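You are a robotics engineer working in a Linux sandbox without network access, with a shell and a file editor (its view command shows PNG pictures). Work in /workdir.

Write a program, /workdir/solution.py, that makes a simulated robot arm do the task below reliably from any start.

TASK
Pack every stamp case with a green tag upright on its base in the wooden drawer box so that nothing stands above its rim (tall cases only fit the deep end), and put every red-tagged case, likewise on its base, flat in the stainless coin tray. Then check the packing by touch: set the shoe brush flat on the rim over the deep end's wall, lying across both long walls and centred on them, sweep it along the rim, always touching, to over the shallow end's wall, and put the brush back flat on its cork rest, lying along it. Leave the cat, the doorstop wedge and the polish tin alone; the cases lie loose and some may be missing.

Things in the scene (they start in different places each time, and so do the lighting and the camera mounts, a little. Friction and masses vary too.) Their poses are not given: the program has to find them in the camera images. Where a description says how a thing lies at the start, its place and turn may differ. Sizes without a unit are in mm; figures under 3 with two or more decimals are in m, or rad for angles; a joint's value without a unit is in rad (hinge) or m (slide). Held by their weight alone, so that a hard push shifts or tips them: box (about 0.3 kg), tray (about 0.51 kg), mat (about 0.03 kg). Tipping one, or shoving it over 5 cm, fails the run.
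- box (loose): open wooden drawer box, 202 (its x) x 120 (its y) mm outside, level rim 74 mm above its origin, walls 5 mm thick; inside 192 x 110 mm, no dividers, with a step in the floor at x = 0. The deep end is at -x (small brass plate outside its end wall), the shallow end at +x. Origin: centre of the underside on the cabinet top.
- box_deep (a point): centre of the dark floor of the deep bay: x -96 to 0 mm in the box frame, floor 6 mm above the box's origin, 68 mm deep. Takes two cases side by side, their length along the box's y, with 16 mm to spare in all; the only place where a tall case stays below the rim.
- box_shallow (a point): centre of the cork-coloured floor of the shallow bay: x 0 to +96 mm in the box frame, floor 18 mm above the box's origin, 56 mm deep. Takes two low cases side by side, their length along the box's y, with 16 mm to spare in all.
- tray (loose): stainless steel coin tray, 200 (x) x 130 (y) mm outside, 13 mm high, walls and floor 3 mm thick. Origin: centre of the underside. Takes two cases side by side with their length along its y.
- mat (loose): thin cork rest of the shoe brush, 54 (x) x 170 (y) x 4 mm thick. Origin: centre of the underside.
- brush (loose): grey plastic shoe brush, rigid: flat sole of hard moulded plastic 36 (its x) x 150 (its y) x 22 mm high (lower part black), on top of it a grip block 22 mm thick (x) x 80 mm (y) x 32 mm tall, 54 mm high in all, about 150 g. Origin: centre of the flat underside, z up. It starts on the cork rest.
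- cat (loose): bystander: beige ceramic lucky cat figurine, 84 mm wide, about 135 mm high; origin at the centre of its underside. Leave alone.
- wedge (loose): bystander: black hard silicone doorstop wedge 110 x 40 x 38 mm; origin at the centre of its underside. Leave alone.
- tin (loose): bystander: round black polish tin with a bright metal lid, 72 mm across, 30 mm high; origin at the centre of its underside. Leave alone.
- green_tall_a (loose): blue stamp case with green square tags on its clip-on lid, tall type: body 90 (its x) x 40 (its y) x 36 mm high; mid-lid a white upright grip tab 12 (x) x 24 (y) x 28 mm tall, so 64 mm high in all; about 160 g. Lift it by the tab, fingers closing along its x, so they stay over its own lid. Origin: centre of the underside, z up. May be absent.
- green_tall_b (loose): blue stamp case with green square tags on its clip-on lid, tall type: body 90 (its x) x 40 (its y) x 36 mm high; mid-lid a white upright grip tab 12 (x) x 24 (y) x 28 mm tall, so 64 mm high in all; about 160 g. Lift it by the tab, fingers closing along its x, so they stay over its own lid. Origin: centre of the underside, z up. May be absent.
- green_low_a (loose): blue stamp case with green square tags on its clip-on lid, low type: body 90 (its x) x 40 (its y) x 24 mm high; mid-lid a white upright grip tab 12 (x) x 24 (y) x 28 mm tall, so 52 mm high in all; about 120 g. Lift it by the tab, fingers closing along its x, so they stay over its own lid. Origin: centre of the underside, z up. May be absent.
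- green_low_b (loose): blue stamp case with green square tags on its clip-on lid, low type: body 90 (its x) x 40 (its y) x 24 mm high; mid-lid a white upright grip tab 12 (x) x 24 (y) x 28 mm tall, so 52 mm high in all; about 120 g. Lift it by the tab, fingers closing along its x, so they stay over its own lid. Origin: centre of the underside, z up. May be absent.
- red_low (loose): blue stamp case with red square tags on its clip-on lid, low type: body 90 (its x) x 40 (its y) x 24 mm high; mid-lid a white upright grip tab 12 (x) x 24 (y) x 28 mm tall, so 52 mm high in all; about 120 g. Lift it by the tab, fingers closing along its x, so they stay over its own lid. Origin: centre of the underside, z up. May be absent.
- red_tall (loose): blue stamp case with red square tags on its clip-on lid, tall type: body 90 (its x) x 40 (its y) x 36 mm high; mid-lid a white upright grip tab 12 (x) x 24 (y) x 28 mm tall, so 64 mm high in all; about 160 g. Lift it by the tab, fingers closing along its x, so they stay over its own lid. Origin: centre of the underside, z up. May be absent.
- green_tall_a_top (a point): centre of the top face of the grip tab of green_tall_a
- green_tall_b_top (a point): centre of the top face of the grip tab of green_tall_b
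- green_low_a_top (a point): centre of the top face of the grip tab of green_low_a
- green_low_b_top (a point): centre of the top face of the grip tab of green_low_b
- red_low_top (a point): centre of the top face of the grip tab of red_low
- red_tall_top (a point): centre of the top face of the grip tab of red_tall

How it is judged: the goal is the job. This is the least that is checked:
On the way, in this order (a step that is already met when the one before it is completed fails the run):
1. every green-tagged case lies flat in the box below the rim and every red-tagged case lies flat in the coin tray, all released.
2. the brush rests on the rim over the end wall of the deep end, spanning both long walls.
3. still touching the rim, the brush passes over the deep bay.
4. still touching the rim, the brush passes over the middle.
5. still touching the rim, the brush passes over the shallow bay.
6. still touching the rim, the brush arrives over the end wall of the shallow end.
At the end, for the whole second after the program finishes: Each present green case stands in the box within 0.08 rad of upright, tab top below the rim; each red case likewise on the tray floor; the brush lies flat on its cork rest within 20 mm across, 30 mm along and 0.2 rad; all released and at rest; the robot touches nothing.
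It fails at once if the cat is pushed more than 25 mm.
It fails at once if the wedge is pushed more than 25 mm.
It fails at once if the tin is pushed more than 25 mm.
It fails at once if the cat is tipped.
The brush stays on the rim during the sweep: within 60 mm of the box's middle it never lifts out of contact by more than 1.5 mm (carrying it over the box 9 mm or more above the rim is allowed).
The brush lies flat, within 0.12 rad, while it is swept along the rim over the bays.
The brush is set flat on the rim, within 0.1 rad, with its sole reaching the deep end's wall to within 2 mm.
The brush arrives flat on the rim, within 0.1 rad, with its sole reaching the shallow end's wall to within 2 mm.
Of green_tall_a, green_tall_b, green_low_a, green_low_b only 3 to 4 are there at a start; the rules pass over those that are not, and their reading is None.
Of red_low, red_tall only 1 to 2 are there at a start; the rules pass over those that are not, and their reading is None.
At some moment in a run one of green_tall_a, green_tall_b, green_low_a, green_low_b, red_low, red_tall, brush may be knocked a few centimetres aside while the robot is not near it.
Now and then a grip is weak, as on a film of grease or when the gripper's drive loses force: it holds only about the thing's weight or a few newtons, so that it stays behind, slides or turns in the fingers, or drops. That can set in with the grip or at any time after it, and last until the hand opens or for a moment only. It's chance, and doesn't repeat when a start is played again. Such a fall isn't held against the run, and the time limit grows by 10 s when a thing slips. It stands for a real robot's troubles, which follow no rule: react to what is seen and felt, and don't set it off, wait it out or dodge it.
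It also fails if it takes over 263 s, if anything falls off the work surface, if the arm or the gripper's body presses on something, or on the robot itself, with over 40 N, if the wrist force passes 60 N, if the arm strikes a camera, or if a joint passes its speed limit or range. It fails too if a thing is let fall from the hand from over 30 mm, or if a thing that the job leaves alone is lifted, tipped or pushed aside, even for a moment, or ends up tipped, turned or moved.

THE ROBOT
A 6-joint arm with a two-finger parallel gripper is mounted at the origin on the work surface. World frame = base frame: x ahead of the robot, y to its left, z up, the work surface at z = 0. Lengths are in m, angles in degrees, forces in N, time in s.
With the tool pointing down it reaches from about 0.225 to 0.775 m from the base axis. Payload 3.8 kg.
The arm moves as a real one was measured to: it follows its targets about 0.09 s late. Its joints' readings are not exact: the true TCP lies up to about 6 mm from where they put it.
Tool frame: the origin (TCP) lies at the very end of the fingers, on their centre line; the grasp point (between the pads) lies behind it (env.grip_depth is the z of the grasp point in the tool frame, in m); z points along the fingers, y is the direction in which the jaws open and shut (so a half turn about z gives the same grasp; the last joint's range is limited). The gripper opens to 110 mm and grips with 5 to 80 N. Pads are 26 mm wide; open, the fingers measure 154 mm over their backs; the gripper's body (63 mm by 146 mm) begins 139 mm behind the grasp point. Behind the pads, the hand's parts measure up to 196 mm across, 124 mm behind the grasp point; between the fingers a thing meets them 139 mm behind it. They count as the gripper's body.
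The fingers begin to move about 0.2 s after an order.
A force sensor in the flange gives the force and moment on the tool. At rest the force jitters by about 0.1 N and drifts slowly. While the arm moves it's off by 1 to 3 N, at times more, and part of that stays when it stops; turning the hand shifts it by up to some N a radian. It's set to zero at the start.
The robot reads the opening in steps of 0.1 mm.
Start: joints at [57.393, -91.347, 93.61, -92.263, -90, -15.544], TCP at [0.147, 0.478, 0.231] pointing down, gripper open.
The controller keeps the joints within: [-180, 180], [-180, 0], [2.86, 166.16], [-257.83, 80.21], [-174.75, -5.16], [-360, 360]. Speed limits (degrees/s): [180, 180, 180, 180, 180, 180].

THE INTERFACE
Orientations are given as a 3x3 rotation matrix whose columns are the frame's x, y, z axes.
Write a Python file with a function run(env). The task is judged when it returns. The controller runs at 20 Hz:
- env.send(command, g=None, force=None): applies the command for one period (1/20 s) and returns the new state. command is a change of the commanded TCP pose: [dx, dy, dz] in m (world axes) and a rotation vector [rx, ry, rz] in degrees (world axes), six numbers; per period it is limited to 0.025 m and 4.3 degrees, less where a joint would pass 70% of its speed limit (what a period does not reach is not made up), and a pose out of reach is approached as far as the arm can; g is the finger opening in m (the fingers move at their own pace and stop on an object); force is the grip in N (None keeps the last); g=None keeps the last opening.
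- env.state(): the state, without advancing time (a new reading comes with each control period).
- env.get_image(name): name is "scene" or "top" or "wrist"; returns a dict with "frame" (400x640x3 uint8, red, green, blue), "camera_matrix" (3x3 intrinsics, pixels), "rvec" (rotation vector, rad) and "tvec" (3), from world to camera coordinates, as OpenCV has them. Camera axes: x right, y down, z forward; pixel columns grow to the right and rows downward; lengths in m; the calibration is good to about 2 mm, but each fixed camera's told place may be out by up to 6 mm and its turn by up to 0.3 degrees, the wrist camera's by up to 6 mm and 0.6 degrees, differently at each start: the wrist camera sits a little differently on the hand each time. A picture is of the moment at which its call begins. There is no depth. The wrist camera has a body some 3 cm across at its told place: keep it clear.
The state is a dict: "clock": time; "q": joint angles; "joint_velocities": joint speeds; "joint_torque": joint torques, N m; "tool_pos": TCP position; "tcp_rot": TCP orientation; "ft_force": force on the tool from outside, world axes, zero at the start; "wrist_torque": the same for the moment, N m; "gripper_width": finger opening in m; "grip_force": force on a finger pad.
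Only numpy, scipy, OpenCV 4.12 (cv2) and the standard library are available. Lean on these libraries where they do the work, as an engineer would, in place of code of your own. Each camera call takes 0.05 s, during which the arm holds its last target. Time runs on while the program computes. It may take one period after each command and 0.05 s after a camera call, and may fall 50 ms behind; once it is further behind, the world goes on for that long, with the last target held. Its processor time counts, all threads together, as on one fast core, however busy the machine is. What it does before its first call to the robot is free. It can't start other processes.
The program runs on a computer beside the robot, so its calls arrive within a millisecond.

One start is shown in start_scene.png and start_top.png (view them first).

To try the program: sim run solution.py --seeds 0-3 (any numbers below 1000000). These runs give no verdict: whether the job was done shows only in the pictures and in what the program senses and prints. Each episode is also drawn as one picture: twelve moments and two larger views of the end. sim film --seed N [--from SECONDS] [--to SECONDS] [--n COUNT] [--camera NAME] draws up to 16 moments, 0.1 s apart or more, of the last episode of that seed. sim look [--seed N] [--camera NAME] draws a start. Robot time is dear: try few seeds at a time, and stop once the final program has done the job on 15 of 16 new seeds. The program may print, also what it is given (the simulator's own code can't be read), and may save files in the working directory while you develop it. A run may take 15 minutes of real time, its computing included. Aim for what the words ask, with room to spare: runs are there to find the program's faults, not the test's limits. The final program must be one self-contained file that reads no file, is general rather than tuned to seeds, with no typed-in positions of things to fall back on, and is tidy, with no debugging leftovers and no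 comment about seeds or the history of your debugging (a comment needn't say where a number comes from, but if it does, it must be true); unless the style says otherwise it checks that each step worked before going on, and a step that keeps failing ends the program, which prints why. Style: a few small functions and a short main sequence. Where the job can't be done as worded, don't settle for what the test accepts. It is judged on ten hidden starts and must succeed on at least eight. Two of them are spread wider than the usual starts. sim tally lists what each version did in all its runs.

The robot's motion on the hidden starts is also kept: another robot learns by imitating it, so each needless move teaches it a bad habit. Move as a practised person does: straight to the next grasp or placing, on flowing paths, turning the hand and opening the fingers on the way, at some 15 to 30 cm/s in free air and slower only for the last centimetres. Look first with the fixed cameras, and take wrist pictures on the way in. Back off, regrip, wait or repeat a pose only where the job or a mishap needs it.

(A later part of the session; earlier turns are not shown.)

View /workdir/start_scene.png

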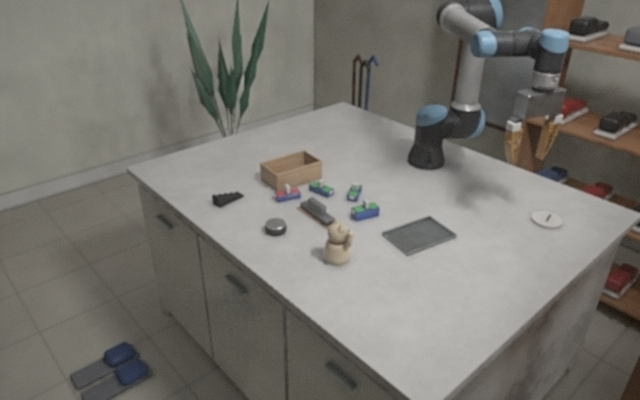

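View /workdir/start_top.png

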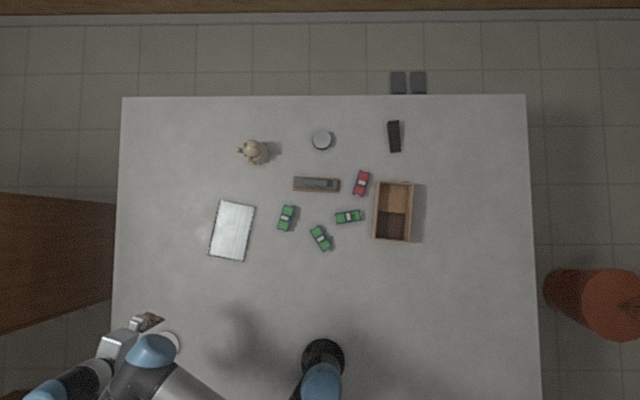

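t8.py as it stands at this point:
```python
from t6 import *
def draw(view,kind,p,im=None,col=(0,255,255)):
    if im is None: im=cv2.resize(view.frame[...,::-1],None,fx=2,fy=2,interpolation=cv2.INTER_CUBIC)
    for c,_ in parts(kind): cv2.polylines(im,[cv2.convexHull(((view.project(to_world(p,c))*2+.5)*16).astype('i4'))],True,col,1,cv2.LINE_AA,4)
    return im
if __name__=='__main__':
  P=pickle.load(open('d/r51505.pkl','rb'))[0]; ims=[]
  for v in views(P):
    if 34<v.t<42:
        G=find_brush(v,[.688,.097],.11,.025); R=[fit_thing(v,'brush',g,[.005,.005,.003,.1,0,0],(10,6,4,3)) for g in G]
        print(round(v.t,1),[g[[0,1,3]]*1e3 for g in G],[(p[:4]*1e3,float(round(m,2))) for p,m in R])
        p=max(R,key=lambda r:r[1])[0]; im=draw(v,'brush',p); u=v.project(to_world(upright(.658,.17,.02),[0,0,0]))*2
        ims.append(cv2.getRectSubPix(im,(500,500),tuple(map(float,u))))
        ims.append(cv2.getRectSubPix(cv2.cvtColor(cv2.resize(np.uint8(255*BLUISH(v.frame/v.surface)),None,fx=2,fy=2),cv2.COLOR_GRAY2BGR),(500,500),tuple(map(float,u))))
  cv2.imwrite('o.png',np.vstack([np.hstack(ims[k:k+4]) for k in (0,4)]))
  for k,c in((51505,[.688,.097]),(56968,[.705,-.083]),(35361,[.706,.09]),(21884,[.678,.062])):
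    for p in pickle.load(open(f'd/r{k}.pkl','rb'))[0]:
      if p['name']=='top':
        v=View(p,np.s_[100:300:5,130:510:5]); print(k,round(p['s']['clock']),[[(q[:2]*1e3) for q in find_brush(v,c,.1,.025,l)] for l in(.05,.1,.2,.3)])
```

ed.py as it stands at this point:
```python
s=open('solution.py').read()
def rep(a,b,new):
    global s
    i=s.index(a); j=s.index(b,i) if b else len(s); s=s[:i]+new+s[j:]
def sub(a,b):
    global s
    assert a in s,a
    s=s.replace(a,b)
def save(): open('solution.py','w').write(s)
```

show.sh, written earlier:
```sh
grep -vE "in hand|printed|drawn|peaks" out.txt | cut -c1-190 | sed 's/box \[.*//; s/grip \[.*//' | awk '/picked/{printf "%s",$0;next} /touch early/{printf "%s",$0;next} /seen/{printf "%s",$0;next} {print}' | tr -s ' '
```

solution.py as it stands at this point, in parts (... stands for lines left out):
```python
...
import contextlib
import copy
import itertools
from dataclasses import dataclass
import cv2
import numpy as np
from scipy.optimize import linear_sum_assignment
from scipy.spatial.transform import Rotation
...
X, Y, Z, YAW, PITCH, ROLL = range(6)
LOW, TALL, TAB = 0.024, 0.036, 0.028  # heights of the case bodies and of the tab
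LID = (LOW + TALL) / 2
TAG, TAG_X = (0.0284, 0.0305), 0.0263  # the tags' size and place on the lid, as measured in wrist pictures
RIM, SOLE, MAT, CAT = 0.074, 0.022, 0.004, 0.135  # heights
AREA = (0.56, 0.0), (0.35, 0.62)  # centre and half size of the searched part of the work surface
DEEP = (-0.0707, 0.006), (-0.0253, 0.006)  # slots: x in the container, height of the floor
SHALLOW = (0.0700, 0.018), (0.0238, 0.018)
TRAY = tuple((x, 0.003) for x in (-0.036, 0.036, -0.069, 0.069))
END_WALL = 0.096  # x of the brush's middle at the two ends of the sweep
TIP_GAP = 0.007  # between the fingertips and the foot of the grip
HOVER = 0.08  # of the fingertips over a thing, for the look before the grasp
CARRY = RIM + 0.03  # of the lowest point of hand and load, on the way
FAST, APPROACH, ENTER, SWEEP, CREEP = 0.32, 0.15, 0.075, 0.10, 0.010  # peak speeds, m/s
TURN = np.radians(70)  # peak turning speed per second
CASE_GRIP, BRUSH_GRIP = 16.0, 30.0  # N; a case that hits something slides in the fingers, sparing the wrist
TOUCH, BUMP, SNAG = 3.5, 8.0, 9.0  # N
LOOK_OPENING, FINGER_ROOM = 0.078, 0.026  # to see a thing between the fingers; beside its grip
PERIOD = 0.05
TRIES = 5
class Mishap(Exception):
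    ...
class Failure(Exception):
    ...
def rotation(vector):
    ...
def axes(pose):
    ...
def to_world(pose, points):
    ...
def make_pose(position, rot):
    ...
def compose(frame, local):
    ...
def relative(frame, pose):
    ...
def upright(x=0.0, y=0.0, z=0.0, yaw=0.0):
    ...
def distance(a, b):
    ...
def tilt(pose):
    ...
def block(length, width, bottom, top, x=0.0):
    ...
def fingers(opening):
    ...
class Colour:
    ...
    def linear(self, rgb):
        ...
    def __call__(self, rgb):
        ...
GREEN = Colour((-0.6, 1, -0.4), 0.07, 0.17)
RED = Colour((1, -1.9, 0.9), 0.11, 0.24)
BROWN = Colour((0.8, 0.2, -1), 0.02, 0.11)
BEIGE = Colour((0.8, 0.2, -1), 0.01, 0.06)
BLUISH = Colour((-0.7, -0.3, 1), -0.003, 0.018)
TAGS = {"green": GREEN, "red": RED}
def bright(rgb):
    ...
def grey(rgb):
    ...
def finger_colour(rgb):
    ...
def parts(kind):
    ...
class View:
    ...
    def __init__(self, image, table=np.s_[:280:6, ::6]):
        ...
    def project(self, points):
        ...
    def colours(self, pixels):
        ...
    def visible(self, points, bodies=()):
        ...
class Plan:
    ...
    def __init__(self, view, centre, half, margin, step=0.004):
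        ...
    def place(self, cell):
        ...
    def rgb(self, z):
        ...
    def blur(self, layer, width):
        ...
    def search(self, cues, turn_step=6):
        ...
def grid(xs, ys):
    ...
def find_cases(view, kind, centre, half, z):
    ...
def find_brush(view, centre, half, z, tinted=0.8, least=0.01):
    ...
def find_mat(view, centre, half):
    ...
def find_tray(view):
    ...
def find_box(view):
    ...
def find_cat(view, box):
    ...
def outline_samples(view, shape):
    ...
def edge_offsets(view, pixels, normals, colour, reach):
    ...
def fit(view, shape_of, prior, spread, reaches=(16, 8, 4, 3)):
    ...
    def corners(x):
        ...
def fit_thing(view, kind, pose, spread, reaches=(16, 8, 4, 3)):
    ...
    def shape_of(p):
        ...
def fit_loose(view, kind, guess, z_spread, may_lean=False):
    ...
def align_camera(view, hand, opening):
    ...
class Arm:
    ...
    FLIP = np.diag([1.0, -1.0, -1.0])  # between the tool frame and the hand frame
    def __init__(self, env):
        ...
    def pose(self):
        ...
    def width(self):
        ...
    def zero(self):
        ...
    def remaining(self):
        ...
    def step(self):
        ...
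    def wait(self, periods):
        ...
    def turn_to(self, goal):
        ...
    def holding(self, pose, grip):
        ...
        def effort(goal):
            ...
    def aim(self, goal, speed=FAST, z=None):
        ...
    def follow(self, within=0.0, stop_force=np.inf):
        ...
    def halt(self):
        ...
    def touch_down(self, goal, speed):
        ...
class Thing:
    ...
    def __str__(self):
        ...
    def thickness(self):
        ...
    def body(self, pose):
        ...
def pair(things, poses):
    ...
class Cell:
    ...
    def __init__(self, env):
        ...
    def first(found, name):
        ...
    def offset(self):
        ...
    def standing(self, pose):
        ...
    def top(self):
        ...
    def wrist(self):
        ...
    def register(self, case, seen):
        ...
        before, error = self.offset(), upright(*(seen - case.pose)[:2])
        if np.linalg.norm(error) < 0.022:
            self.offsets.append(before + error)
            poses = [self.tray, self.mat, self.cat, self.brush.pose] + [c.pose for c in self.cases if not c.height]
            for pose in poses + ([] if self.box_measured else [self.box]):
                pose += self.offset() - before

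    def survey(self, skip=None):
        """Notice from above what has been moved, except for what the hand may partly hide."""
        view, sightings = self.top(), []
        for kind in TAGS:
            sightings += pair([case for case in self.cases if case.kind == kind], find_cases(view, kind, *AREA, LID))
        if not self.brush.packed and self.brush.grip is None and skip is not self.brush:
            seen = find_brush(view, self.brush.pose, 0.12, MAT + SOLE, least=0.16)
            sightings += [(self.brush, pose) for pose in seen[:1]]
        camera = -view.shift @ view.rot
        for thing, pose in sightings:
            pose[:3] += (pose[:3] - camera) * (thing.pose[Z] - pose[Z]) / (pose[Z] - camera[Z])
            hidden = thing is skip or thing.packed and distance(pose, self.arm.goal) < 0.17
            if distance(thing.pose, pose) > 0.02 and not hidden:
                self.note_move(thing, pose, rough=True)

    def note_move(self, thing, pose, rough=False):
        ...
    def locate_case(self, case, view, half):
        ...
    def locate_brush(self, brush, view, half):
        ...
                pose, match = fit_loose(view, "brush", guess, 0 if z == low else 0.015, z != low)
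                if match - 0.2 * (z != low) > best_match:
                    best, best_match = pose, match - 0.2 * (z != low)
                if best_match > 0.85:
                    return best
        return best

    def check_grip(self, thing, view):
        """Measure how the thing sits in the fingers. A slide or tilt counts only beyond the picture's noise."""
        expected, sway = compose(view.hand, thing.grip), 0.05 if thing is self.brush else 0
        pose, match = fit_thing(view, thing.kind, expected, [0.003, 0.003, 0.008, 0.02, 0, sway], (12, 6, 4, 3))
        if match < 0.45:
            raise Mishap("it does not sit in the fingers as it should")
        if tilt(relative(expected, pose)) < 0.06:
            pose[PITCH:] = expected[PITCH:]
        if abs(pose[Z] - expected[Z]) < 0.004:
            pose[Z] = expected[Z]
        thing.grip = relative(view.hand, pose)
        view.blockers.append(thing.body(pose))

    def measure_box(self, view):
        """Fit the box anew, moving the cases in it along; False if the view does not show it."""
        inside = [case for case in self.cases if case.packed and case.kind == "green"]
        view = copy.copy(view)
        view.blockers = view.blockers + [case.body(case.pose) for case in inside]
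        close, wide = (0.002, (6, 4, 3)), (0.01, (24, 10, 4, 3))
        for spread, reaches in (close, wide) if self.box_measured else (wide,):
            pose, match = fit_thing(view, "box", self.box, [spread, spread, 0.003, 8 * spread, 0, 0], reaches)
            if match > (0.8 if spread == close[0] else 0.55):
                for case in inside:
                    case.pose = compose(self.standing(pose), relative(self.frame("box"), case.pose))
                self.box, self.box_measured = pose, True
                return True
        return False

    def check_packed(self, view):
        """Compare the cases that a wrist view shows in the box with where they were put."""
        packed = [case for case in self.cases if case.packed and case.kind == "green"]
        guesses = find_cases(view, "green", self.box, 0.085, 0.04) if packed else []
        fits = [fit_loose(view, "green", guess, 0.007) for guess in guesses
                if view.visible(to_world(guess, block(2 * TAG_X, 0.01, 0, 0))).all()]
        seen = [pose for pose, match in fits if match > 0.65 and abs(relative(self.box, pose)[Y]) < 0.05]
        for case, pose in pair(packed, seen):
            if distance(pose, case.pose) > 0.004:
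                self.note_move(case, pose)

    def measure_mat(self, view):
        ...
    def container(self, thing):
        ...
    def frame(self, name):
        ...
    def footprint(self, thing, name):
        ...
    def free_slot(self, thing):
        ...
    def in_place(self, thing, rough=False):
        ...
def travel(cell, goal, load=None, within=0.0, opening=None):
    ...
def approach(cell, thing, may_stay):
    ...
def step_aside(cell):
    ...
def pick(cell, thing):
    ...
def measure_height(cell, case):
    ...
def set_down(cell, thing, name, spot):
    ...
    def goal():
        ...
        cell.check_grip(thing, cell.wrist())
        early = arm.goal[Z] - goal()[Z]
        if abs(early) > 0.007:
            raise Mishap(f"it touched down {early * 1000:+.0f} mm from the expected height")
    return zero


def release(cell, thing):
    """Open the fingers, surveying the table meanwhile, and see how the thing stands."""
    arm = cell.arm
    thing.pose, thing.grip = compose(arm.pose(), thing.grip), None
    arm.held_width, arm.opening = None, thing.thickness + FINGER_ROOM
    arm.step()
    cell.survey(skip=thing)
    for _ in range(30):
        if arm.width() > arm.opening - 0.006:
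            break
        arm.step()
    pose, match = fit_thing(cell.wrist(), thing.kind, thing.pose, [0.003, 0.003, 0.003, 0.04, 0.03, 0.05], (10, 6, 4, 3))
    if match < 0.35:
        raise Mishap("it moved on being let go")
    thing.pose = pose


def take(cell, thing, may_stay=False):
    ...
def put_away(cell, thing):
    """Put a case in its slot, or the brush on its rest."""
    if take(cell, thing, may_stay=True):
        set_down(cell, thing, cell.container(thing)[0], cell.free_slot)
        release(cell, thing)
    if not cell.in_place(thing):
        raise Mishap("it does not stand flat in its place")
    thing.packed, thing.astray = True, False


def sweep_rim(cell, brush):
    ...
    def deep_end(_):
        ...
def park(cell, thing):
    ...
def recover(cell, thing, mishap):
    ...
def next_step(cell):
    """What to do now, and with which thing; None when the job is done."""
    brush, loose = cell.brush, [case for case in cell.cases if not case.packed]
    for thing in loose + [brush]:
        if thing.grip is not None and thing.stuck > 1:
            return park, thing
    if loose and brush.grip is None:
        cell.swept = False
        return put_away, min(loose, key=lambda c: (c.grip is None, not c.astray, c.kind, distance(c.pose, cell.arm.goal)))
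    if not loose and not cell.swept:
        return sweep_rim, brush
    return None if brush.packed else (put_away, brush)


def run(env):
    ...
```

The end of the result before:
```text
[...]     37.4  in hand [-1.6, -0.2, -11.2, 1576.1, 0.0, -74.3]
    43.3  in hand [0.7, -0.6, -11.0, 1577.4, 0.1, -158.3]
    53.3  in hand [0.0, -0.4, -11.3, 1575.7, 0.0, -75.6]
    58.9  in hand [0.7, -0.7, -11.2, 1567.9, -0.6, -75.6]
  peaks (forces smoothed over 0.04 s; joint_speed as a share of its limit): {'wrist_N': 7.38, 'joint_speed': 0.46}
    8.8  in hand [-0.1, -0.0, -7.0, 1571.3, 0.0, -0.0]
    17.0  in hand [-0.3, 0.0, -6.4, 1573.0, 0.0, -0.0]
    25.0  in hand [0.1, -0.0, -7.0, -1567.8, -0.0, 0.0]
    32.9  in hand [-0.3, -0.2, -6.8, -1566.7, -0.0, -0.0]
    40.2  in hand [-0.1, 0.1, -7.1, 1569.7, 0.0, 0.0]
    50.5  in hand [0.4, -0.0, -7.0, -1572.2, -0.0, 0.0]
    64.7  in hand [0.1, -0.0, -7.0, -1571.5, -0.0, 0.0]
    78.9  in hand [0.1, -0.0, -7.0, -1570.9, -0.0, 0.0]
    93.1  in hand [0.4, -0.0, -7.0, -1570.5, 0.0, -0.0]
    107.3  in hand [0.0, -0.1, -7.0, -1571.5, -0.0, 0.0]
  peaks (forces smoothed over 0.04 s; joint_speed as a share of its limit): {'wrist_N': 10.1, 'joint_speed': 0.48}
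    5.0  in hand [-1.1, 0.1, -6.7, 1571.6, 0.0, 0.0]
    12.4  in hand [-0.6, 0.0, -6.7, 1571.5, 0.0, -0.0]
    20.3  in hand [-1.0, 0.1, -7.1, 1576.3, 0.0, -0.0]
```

```bash
cd /workdir; cat > t15.py <<'E'
from t8 import *
for k,t in((16327,4.0),(16327,6.7),(19282,11.8),(19282,3.5)):
    P,L=pickle.load(open(f'd/r{k}.pkl','rb')); print([(round(l[0]['tool_pos'][2]*1e3),round(l[0]['gripper_width']*1e3,1),round(l[0]['grip_force'],1)) for l in L if t-.15<l[0]['clock']<t+.4])
ims=[]
for k,t0,t1 in((16327,47.6,47.9),(16327,51.9,52.15),(18624,28.5,28.75),(18624,45.1,45.35)):
    P=pickle.load(open(f'd/r{k}.pkl','rb'))[0]; box=find_box(View(P[1],np.s_[100:300:5,130:510:5]))[0]
    V=[v for v in views(P) if t0<v.t<t1][:1] or [View(p,np.s_[100:300:5,130:510:5]) for p in P if t0<p['s']['clock']<t1 and p['name']=='top']
    v=V[0]; G=find_cases(v,'green',box,.085,.04); print(k,t0,[relative(box,g)[[0,1,3]]*1e3 for g in G]); im=None
    for g in G: im=draw(v,'green',g,im)
    u=tuple(map(float,v.project(box[:3])*2)); s=500 if hasattr(v,'t') else 160
    ims.append(cv2.resize(cv2.getRectSubPix(im,(s,s),u),(500,500),interpolation=cv2.INTER_CUBIC))
cv2.imwrite('o.png',np.hstack(ims))
E
python3 t15.py
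```

View /workdir/o.png

```text
[(43, 28.9, 0.0), (43, 12.7, 0.0), (43, 10.7, 16.0), (43, 10.7, 16.0), (43, 10.7, 16.0), (44, 10.7, 16.0), (48, 10.5, 16.0), (55, 9.9, 16.0), (65, 8.0, 15.7), (77, 2.8, 0.0), (91, 0.9, 0.0)]
[(42, 28.9, 0.0), (42, 12.7, 0.0), (42, 10.7, 16.0), (42, 10.7, 16.0), (43, 10.7, 16.0), (44, 10.7, 16.0), (47, 10.7, 16.0), (54, 10.7, 16.0), (64, 10.7, 16.0), (77, 10.7, 16.0), (91, 10.7, 16.0)]
[(43, 12.7, 0.0), (43, 10.7, 16.0), (43, 10.7, 16.0), (43, 10.7, 16.0), (44, 10.7, 16.0), (47, 10.4, 16.0), (54, 9.9, 16.0), (65, 7.7, 15.6), (77, 2.7, 0.0), (91, 0.9, 0.0), (99, 0.4, 0.0)]
[(31, 12.7, 1.3), (31, 10.6, 16.0), (31, 10.6, 16.0), (31, 10.6, 16.0), (32, 10.6, 16.0), (36, 10.6, 16.0), (43, 10.6, 16.0), (53, 10.6, 16.0), (65, 10.6, 16.0), (79, 10.6, 16.0), (94, 10.6, 16.0)]
16327 47.6 [array([ 58.7, -20.4, 151. ])]
16327 51.9 [array([  23.5,   -1.5, 1590.9]), array([  67.6,    1.2, 1590.9]), array([ -20. ,   -8.1, 1590.9])]
18624 28.5 [array([   71.1,     0.9, -1600.9]), array([  -69.1,    -2.9, -1600.9]), array([   -5.4,   -12.8, -1600.9])]
18624 45.1 [array([ -50. ,  -31.5, -291.9])]
```

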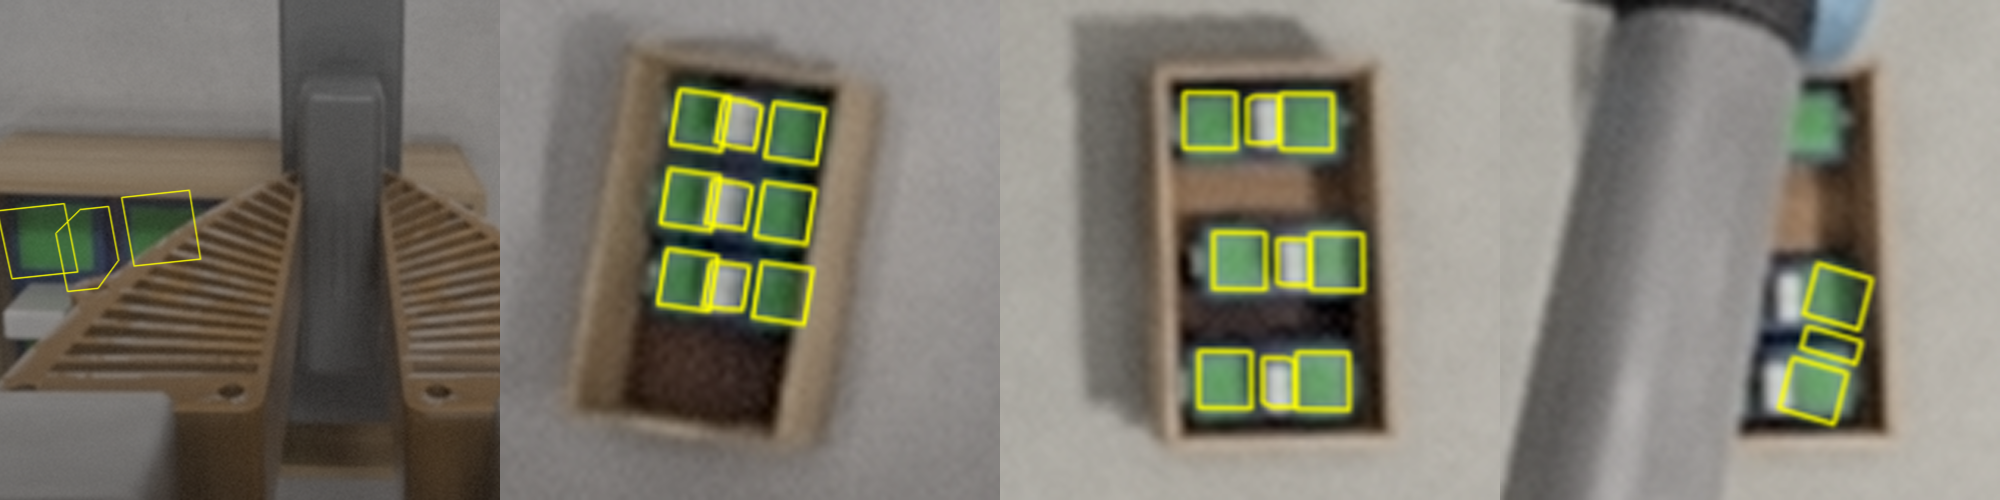

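```bash
cd /workdir; cat > t16.py <<'E'
from t8 import *
import glob
np.set_printoptions(precision=2)
def white(rgb): return np.minimum(np.minimum(rgb[...,0],rgb[...,1]),rgb[...,2])
def tabv(v,g):
    pts=to_world(g,[[(x,y,.026) for x in(-.003,0,.003) for y in(-.006,0,.006)]]); tags=to_world(g,[[(x,y,0) for x in(-.032,.032) for y in(-.006,0,.006)]])
    a=white(v.colours(v.project(pts))).mean(); b=v.colours(v.project(tags)).max(-1).mean(); return a,a/b
T={'top':[], 'wrist':[]};F={'top':[], 'wrist':[]}
for f in sorted(glob.glob('d/r*.pkl')):
    P,L=pickle.load(open(f,'rb')); TV=[View(p,np.s_[100:300:5,130:510:5]) for p in P if p['name']=='top']; box=find_box(TV[0])[0]
    for name,V in(('top',TV),('wrist',list(views(P)))):
        for v in V:
            if name=='wrist' and (distance(v.hand,box)>.2 or v.hand[2]<.1): continue
            for kind in TAGS:
                for g in (find_cases(v,kind,*AREA,LID) if name=='top' else find_cases(v,kind,box,.085,.04)):
                    if name=='wrist' and not v.visible(to_world(g,block(2*TAG_X,.01,0,0))).all(): continue
                    r=relative(box,g); inb=abs(r[0])<.1 and abs(r[1])<.06
                    (F if inb and abs(np.cos(r[3]))>.5 else T)[name].append(tabv(v,g))
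for n in T:
    t=np.array(T[n]); print(n,len(t),'true low',np.sort(t[:,0])[:14],np.sort(t[:,1])[:14],np.median(t,0)); print('  false',np.array(F[n]).T)
E
python3 t16.py; grep -n "sway\|BRUSH_GRIP\|CASE_GRIP\|grip_force" solution.py
```

```text
top 546 true low [0.28 0.46 0.53 0.56 0.56 0.61 0.61 0.63 0.64 0.7  0.7  0.71 0.71 0.72] [0.32 0.62 0.68 0.99 0.99 0.99 0.99 1.   1.03 1.04 1.04 1.05 1.05 1.05] [1.   1.22]
  false [[0.37 0.53 0.46 0.44]
 [0.51 1.   1.09 0.98]]
wrist 221 true low [0.44 0.46 0.47 0.49 0.49 0.5  0.5  0.51 0.52 0.52 0.52 0.54 0.54 0.54] [0.59 0.69 0.7  0.77 0.78 0.78 0.79 0.81 0.83 0.84 0.84 0.84 0.85 0.88] [0.95 1.2 ]
  false [[0.43 0.43 0.42 0.43 0.43 0.44 0.43 0.42]
 [0.67 0.66 0.63 0.66 0.63 0.68 0.52 0.71]]
36:CASE_GRIP, BRUSH_GRIP = 16.0, 30.0  # N; a case that hits something slides in the fingers, sparing the wrist
422:        self.opening, self.grip_force, self.held_width = self.width(), CASE_GRIP, None
443:        self.state = self.env.send([*(target - self.target)[:3], *turn], self.opening, self.grip_force)
642:        expected, sway = compose(view.hand, thing.grip), 0.05 if thing is self.brush else 0
643:        pose, match = fit_thing(view, thing.kind, expected, [0.003, 0.003, 0.008, 0.02, 0, sway], (12, 6, 4, 3))
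799:    arm.opening, arm.grip_force = 0.0, BRUSH_GRIP if thing is cell.brush else CASE_GRIP
```

```bash
cd /workdir; python3 - <<'E'
from ed import *
rep("    def check_grip","    def measure_box",'''    def check_grip(self, thing, view):
        """Measure how the thing sits in the fingers. A slide counts only beyond the picture's noise."""
        expected = compose(view.hand, thing.grip)
        pose, match = fit_thing(view, thing.kind, expected, [0.003, 0.003, 0.008, 0.02, 0, 0], (12, 6, 4, 3))
        if match < 0.45:
            raise Mishap("it does not sit in the fingers as it should")
        if abs(pose[Z] - expected[Z]) < 0.005:
            pose[Z] = expected[Z]
        thing.grip = relative(view.hand, pose)
        view.blockers.append(thing.body(pose))

''')
sub("CASE_GRIP, BRUSH_GRIP = 16.0, 30.0  # N; a case that hits something slides in the fingers, sparing the wrist","GRIP = 16.0  # N; light enough for a load that hits something to slide in the fingers, sparing the wrist")
sub("self.opening, self.grip_force, self.held_width = self.width(), CASE_GRIP, None","self.opening, self.held_width = self.width(), None")
sub("self.opening, self.grip_force)","self.opening, GRIP)")
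sub("arm.opening, arm.grip_force = 0.0, BRUSH_GRIP if thing is cell.brush else CASE_GRIP","arm.opening = 0.0")
sub("    def survey(self",'''    def genuine(self, poses):
        """Leave out what seems to lie crosswise in the box: that is one tag each of two half hidden neighbours."""
        local = [relative(self.box, pose) for pose in poses]
        return [pose for pose, p in zip(poses, local) if abs(p[X]) > 0.1 or abs(p[Y]) > 0.06 or abs(np.cos(p[YAW])) < 0.6]

    def survey(self''')
sub('''            sightings += pair([case for case in self.cases if case.kind == kind], find_cases(view, kind, *AREA, LID))
''','''            known = [case for case in self.cases if case.kind == kind]
            sightings += pair(known, self.genuine(find_cases(view, kind, *AREA, LID)))
''')
sub('guesses = find_cases(view, "green", self.box, 0.085, 0.04) if packed else []','guesses = self.genuine(find_cases(view, "green", self.box, 0.085, 0.04)) if packed else []')
sub("        cell.swept = False\n        return put_away","        return put_away")
sub("        release(cell, thing)\n    if not cell.in_place","        release(cell, thing)\n        cell.swept &= thing is cell.brush\n    if not cell.in_place")
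save()
E
cat solution.py hook.py > dev.py; python3 -c "import dev" && sim run dev.py --seeds 101,104,6,108 > out.txt; sh show.sh; grep -E "peaks" out.txt
```

```text
seed 101: ran (44.12 s, 0.12 s of it while the program computed)
 2.6 seen green [476.8, 74.9, 23.3, 647.6, 0.0, 0.0] 3.8 picked lid 23.7 0.024 7.5 touch early 3.0 F 6.0 7.9 released [70.0, -0.1, 40.7, 1573.1, -0.4, -7.8] 
 8.7 seen green [656.6, -157.4, 36.1, -1193.7, 0.0, 0.0] 9.8 picked lid 36.6 0.036 14.1 touch early -1.1 F 9.5 14.5 released [-70.3, -0.0, 40.1, -1572.8, -9.6, -1.3] 
 17.3 seen green [562.0, -73.8, 23.9, -589.0, 0.0, 0.0] 18.5 picked lid 24.3 0.024 22.3 touch early -0.2 F 5.2 22.7 released [23.7, -0.1, 40.2, -1569.3, 4.3, -9.2] 
 24.5 seen red [591.3, 115.8, 24.9, -963.8, 0.0, 0.0] 25.7 picked lid 25.0 0.024 28.3 touch early 0.3 F 6.2 28.7 released [-36.0, 0.1, 28.4, -1567.0, 2.2, -19.5] 
 31.3 seen brush [704.7, 17.9, 26.3, -6.2, 0.0, 0.0] The green case has moved by 46 mm.
 32.5 picked lid 26.3 0.022 The green case has moved by 5 mm.
 36.1 touch early -2.0 F 12.4 39.2 sweep F [10.0, 4.0, 3.0, 5.0, 6.0, 7.0, 6.0, 8.0, 8.0, 8.0, 7.0, 7.0] z [101.3, 101.5, 101.7, 102.0, 102.3] Fh 3.1 mat [707.0, 12.1, -0.2, 3.3]
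 41.9 touch early -0.2 F 7.6 42.3 released [0.0, -0.5, 29.6, -0.5, -11.9, -21.8] 
 Done: 4 cases packed, the rim swept and the brush put back.
 log 18624
seed 104: ran (55.78 s, 0.23 s of it while the program computed)
 2.9 seen green [619.7, 106.2, 36.0, 1097.4, 0.0, 0.0] 4.0 picked lid 36.5 0.036 8.4 touch early -0.0 F 8.2 8.8 released [-70.1, 0.1, 40.1, 1571.3, -0.6, -8.9] 
 10.8 seen green [662.4, 42.8, 24.4, 872.5, 0.0, 0.0] 12.0 picked lid 25.0 0.024 16.1 touch early 0.7 F 4.6 16.5 released [70.1, -0.1, 40.7, 1572.0, -5.0, 4.9] 
 18.5 seen green [547.5, -3.2, 24.5, -1145.7, 0.0, 0.0] 19.7 picked lid 24.6 0.024 24.1 touch early 0.8 F 5.7 24.4 released [23.7, -0.1, 42.4, -1568.6, 13.5, 14.4] 
 26.9 seen red [580.3, -120.4, 36.7, -261.4, 0.0, 0.0] The green case has moved by 52 mm.
 28.0 picked lid 36.8 0.036 31.4 touch early -0.2 F 7.1 31.8 released [-35.4, -0.0, 40.2, -1573.9, -1.6, 6.9] 
 34.5 seen red [425.1, -117.0, 24.3, -589.8, 0.0, 0.0] 35.7 picked lid 24.4 0.024 38.6 touch early 0.8 F 6.8 39.0 released [36.1, -0.0, 28.9, -1573.5, -2.8, -24.0] 
 40.9 seen brush [703.8, -155.5, 26.6, 58.6, 0.0, 0.0] 42.0 picked lid 26.6 0.022 The green case has moved by 7 mm.
 The green case has moved by 5 mm.
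 The green case has moved by 5 mm.
 46.6 touch early -1.0 F 7.8 49.6 sweep F [7.0, 5.0, 4.0, 5.0, 6.0, 6.0, 6.0, 7.0, 7.0, 8.0, 8.0, 7.0] z [102.6, 102.7, 102.9, 103.2, 103.5] Fh 2.2 mat [701.7, -150.5, 0.0, 69.4]
 53.6 touch early -0.2 F 5.8 54.0 released [-0.1, -0.1, 29.0, -2.9, -6.1, -23.5] 
 Done: 5 cases packed, the rim swept and the brush put back.
 log 16327
seed 6: ran (85.41 s, 0.21 s of it while the program computed)
 2.4 seen green [420.4, 91.1, 35.4, 1364.7, 0.0, 0.0] 3.5 picked lid 35.7 0.036 7.0 touch early 0.2 F 4.0 7.4 released [-70.7, 0.0, 40.9, 1571.4, -3.4, 4.0] 
 8.5 seen green [482.3, 41.9, 23.8, 1206.2, 0.0, 0.0] 9.7 picked lid 23.9 0.024 13.2 touch early 0.8 F 5.6 13.6 released [70.1, -0.0, 40.9, 1570.2, -6.9, -2.3] 
 15.5 seen green [413.4, -81.0, 34.5, -1249.1, 0.0, 0.0] 16.6 picked lid 35.1 0.036 21.0 touch early -0.1 F 8.3 21.4 released [-25.2, 0.2, 40.6, -1568.9, -7.3, 8.4] 
 23.5 seen green [682.6, -145.6, 25.4, -380.0, 0.0, 0.0] 24.7 picked lid 25.5 0.024 The green case has moved by 6 mm.
 The green case has moved by 95 mm.
 29.1 touch early 0.8 F 4.9 29.5 released [23.9, 0.2, 41.2, -1569.5, 1.0, -1.7] 
 30.9 seen green [494.1, 237.4, 41.4, -1644.5, 0.0, 0.0] 32.1 picked lid 41.4 0.024 At 32.1 s, green case: there is no free place for it.
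 35.4 touch early 10.1 F 31.6 35.8 released [-17.7, -198.3, 34.2, -1835.8, -10.1, 4.4] 
 37.2 seen green [543.7, 235.7, 41.1, 1474.1, 0.0, 0.0] 37.9 seen green [589.5, 230.5, 41.5, 1483.8, 0.0, 0.0] 39.1 picked lid 41.5 0.036 43.7 touch early -13.2 F 7.3 At 43.7 s, green case: it touched down -13 mm from the expected height.
 48.2 touch early -13.2 F 8.9 At 48.2 s, green case: it touched down -13 mm from the expected height.
 54.2 touch early -13.7 F 4.5 54.6 released [-74.7, -327.6, 21.8, 1988.2, -5.9, 1.2] 
 55.0 seen green [413.7, -81.1, 23.8, -1252.3, 0.0, 0.0] 56.2 picked lid 23.8 0.036 The green case has moved by 11 mm.
 61.8 touch early -11.6 F 8.2 At 61.8 s, green case: it touched down -12 mm from the expected height.
 66.2 touch early -11.6 F 9.4 At 66.2 s, green case: it touched down -12 mm from the expected height.
 72.0 touch early -12.2 F 5.9 72.4 released [-74.5, -327.6, 21.7, -1153.3, 5.0, 0.2] 
 72.8 seen green [413.8, -81.2, 23.9, -1251.1, 0.0, 0.0] 74.0 picked lid 23.9 0.036 79.6 touch early -11.6 F 9.1 At 79.6 s, green case: it touched down -12 mm from the expected height.
 84.0 touch early -11.6 F 9.3 At 84.0 s, green case: it touched down -12 mm from the expected height.
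 Stopped: the green case went wrong 6 times.
 log 31586
seed 108: ran (56.27 s, 0.17 s of it while the program computed)
 2.3 seen green [476.2, 184.8, 24.1, -200.6, 0.0, 0.0] 3.5 picked lid 24.1 0.024 7.8 touch early 0.4 F 9.1 8.1 released [70.7, 0.2, 40.8, -1574.3, 7.3, -16.0] 
 10.0 seen green [458.2, -42.0, 34.5, 747.3, 0.0, 0.0] 11.1 picked lid 35.1 0.036 15.8 touch early -0.7 F 6.4 16.2 released [-70.7, -0.1, 39.6, 1571.3, -8.4, -8.2] 
 19.0 seen green [568.2, -185.7, 36.4, -566.8, 0.0, 0.0] 20.0 picked lid 36.6 0.036 25.4 touch early -0.1 F 9.6 25.8 released [-25.2, 0.1, 40.5, -1567.1, 1.4, 0.8] 
 27.3 seen red [677.2, 208.6, 37.6, -1160.8, 0.0, 0.0] 28.4 picked lid 37.7 0.036 33.0 touch early -0.1 F 4.2 33.4 released [-36.6, 0.1, 39.2, -1574.3, 0.8, -0.6] 
 35.6 seen red [565.1, 74.2, 25.3, -65.5, 0.0, 0.0] 36.8 picked lid 25.4 0.024 40.3 touch early 0.8 F 4.4 40.7 released [35.7, -0.1, 27.5, -1565.2, -3.9, 2.0] 
 42.8 seen brush [700.5, -4.9, 26.3, -38.0, 0.0, 0.0] 43.9 picked lid 26.3 0.022 47.8 touch early -1.6 F 9.3 50.9 sweep F [9.0, 5.0, 4.0, 5.0, 5.0, 6.0, 7.0, 9.0, 7.0, 7.0, 7.0, 8.0] z [101.7, 101.8, 102.0, 102.3, 102.6] Fh 2.4 mat [702.4, -12.7, 0.3, -13.3]
 54.1 touch early -0.1 F 7.1 54.5 released [-0.0, -0.0, 28.8, 2.4, -2.9, 43.4] 
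 Done: 5 cases packed, the rim swept and the brush put back.
 log 25710
4 run
  peaks (forces smoothed over 0.04 s; joint_speed as a share of its limit): {'wrist_N': 12.82, 'joint_speed': 0.5}
  peaks (forces smoothed over 0.04 s; joint_speed as a share of its limit): {'wrist_N': 8.19, 'joint_speed': 0.46}
  peaks (forces smoothed over 0.04 s; joint_speed as a share of its limit): {'wrist_N': 27.94, 'joint_speed': 0.46}
  peaks (forces smoothed over 0.04 s; joint_speed as a share of its limit): {'wrist_N': 9.83, 'joint_speed': 0.44}
```

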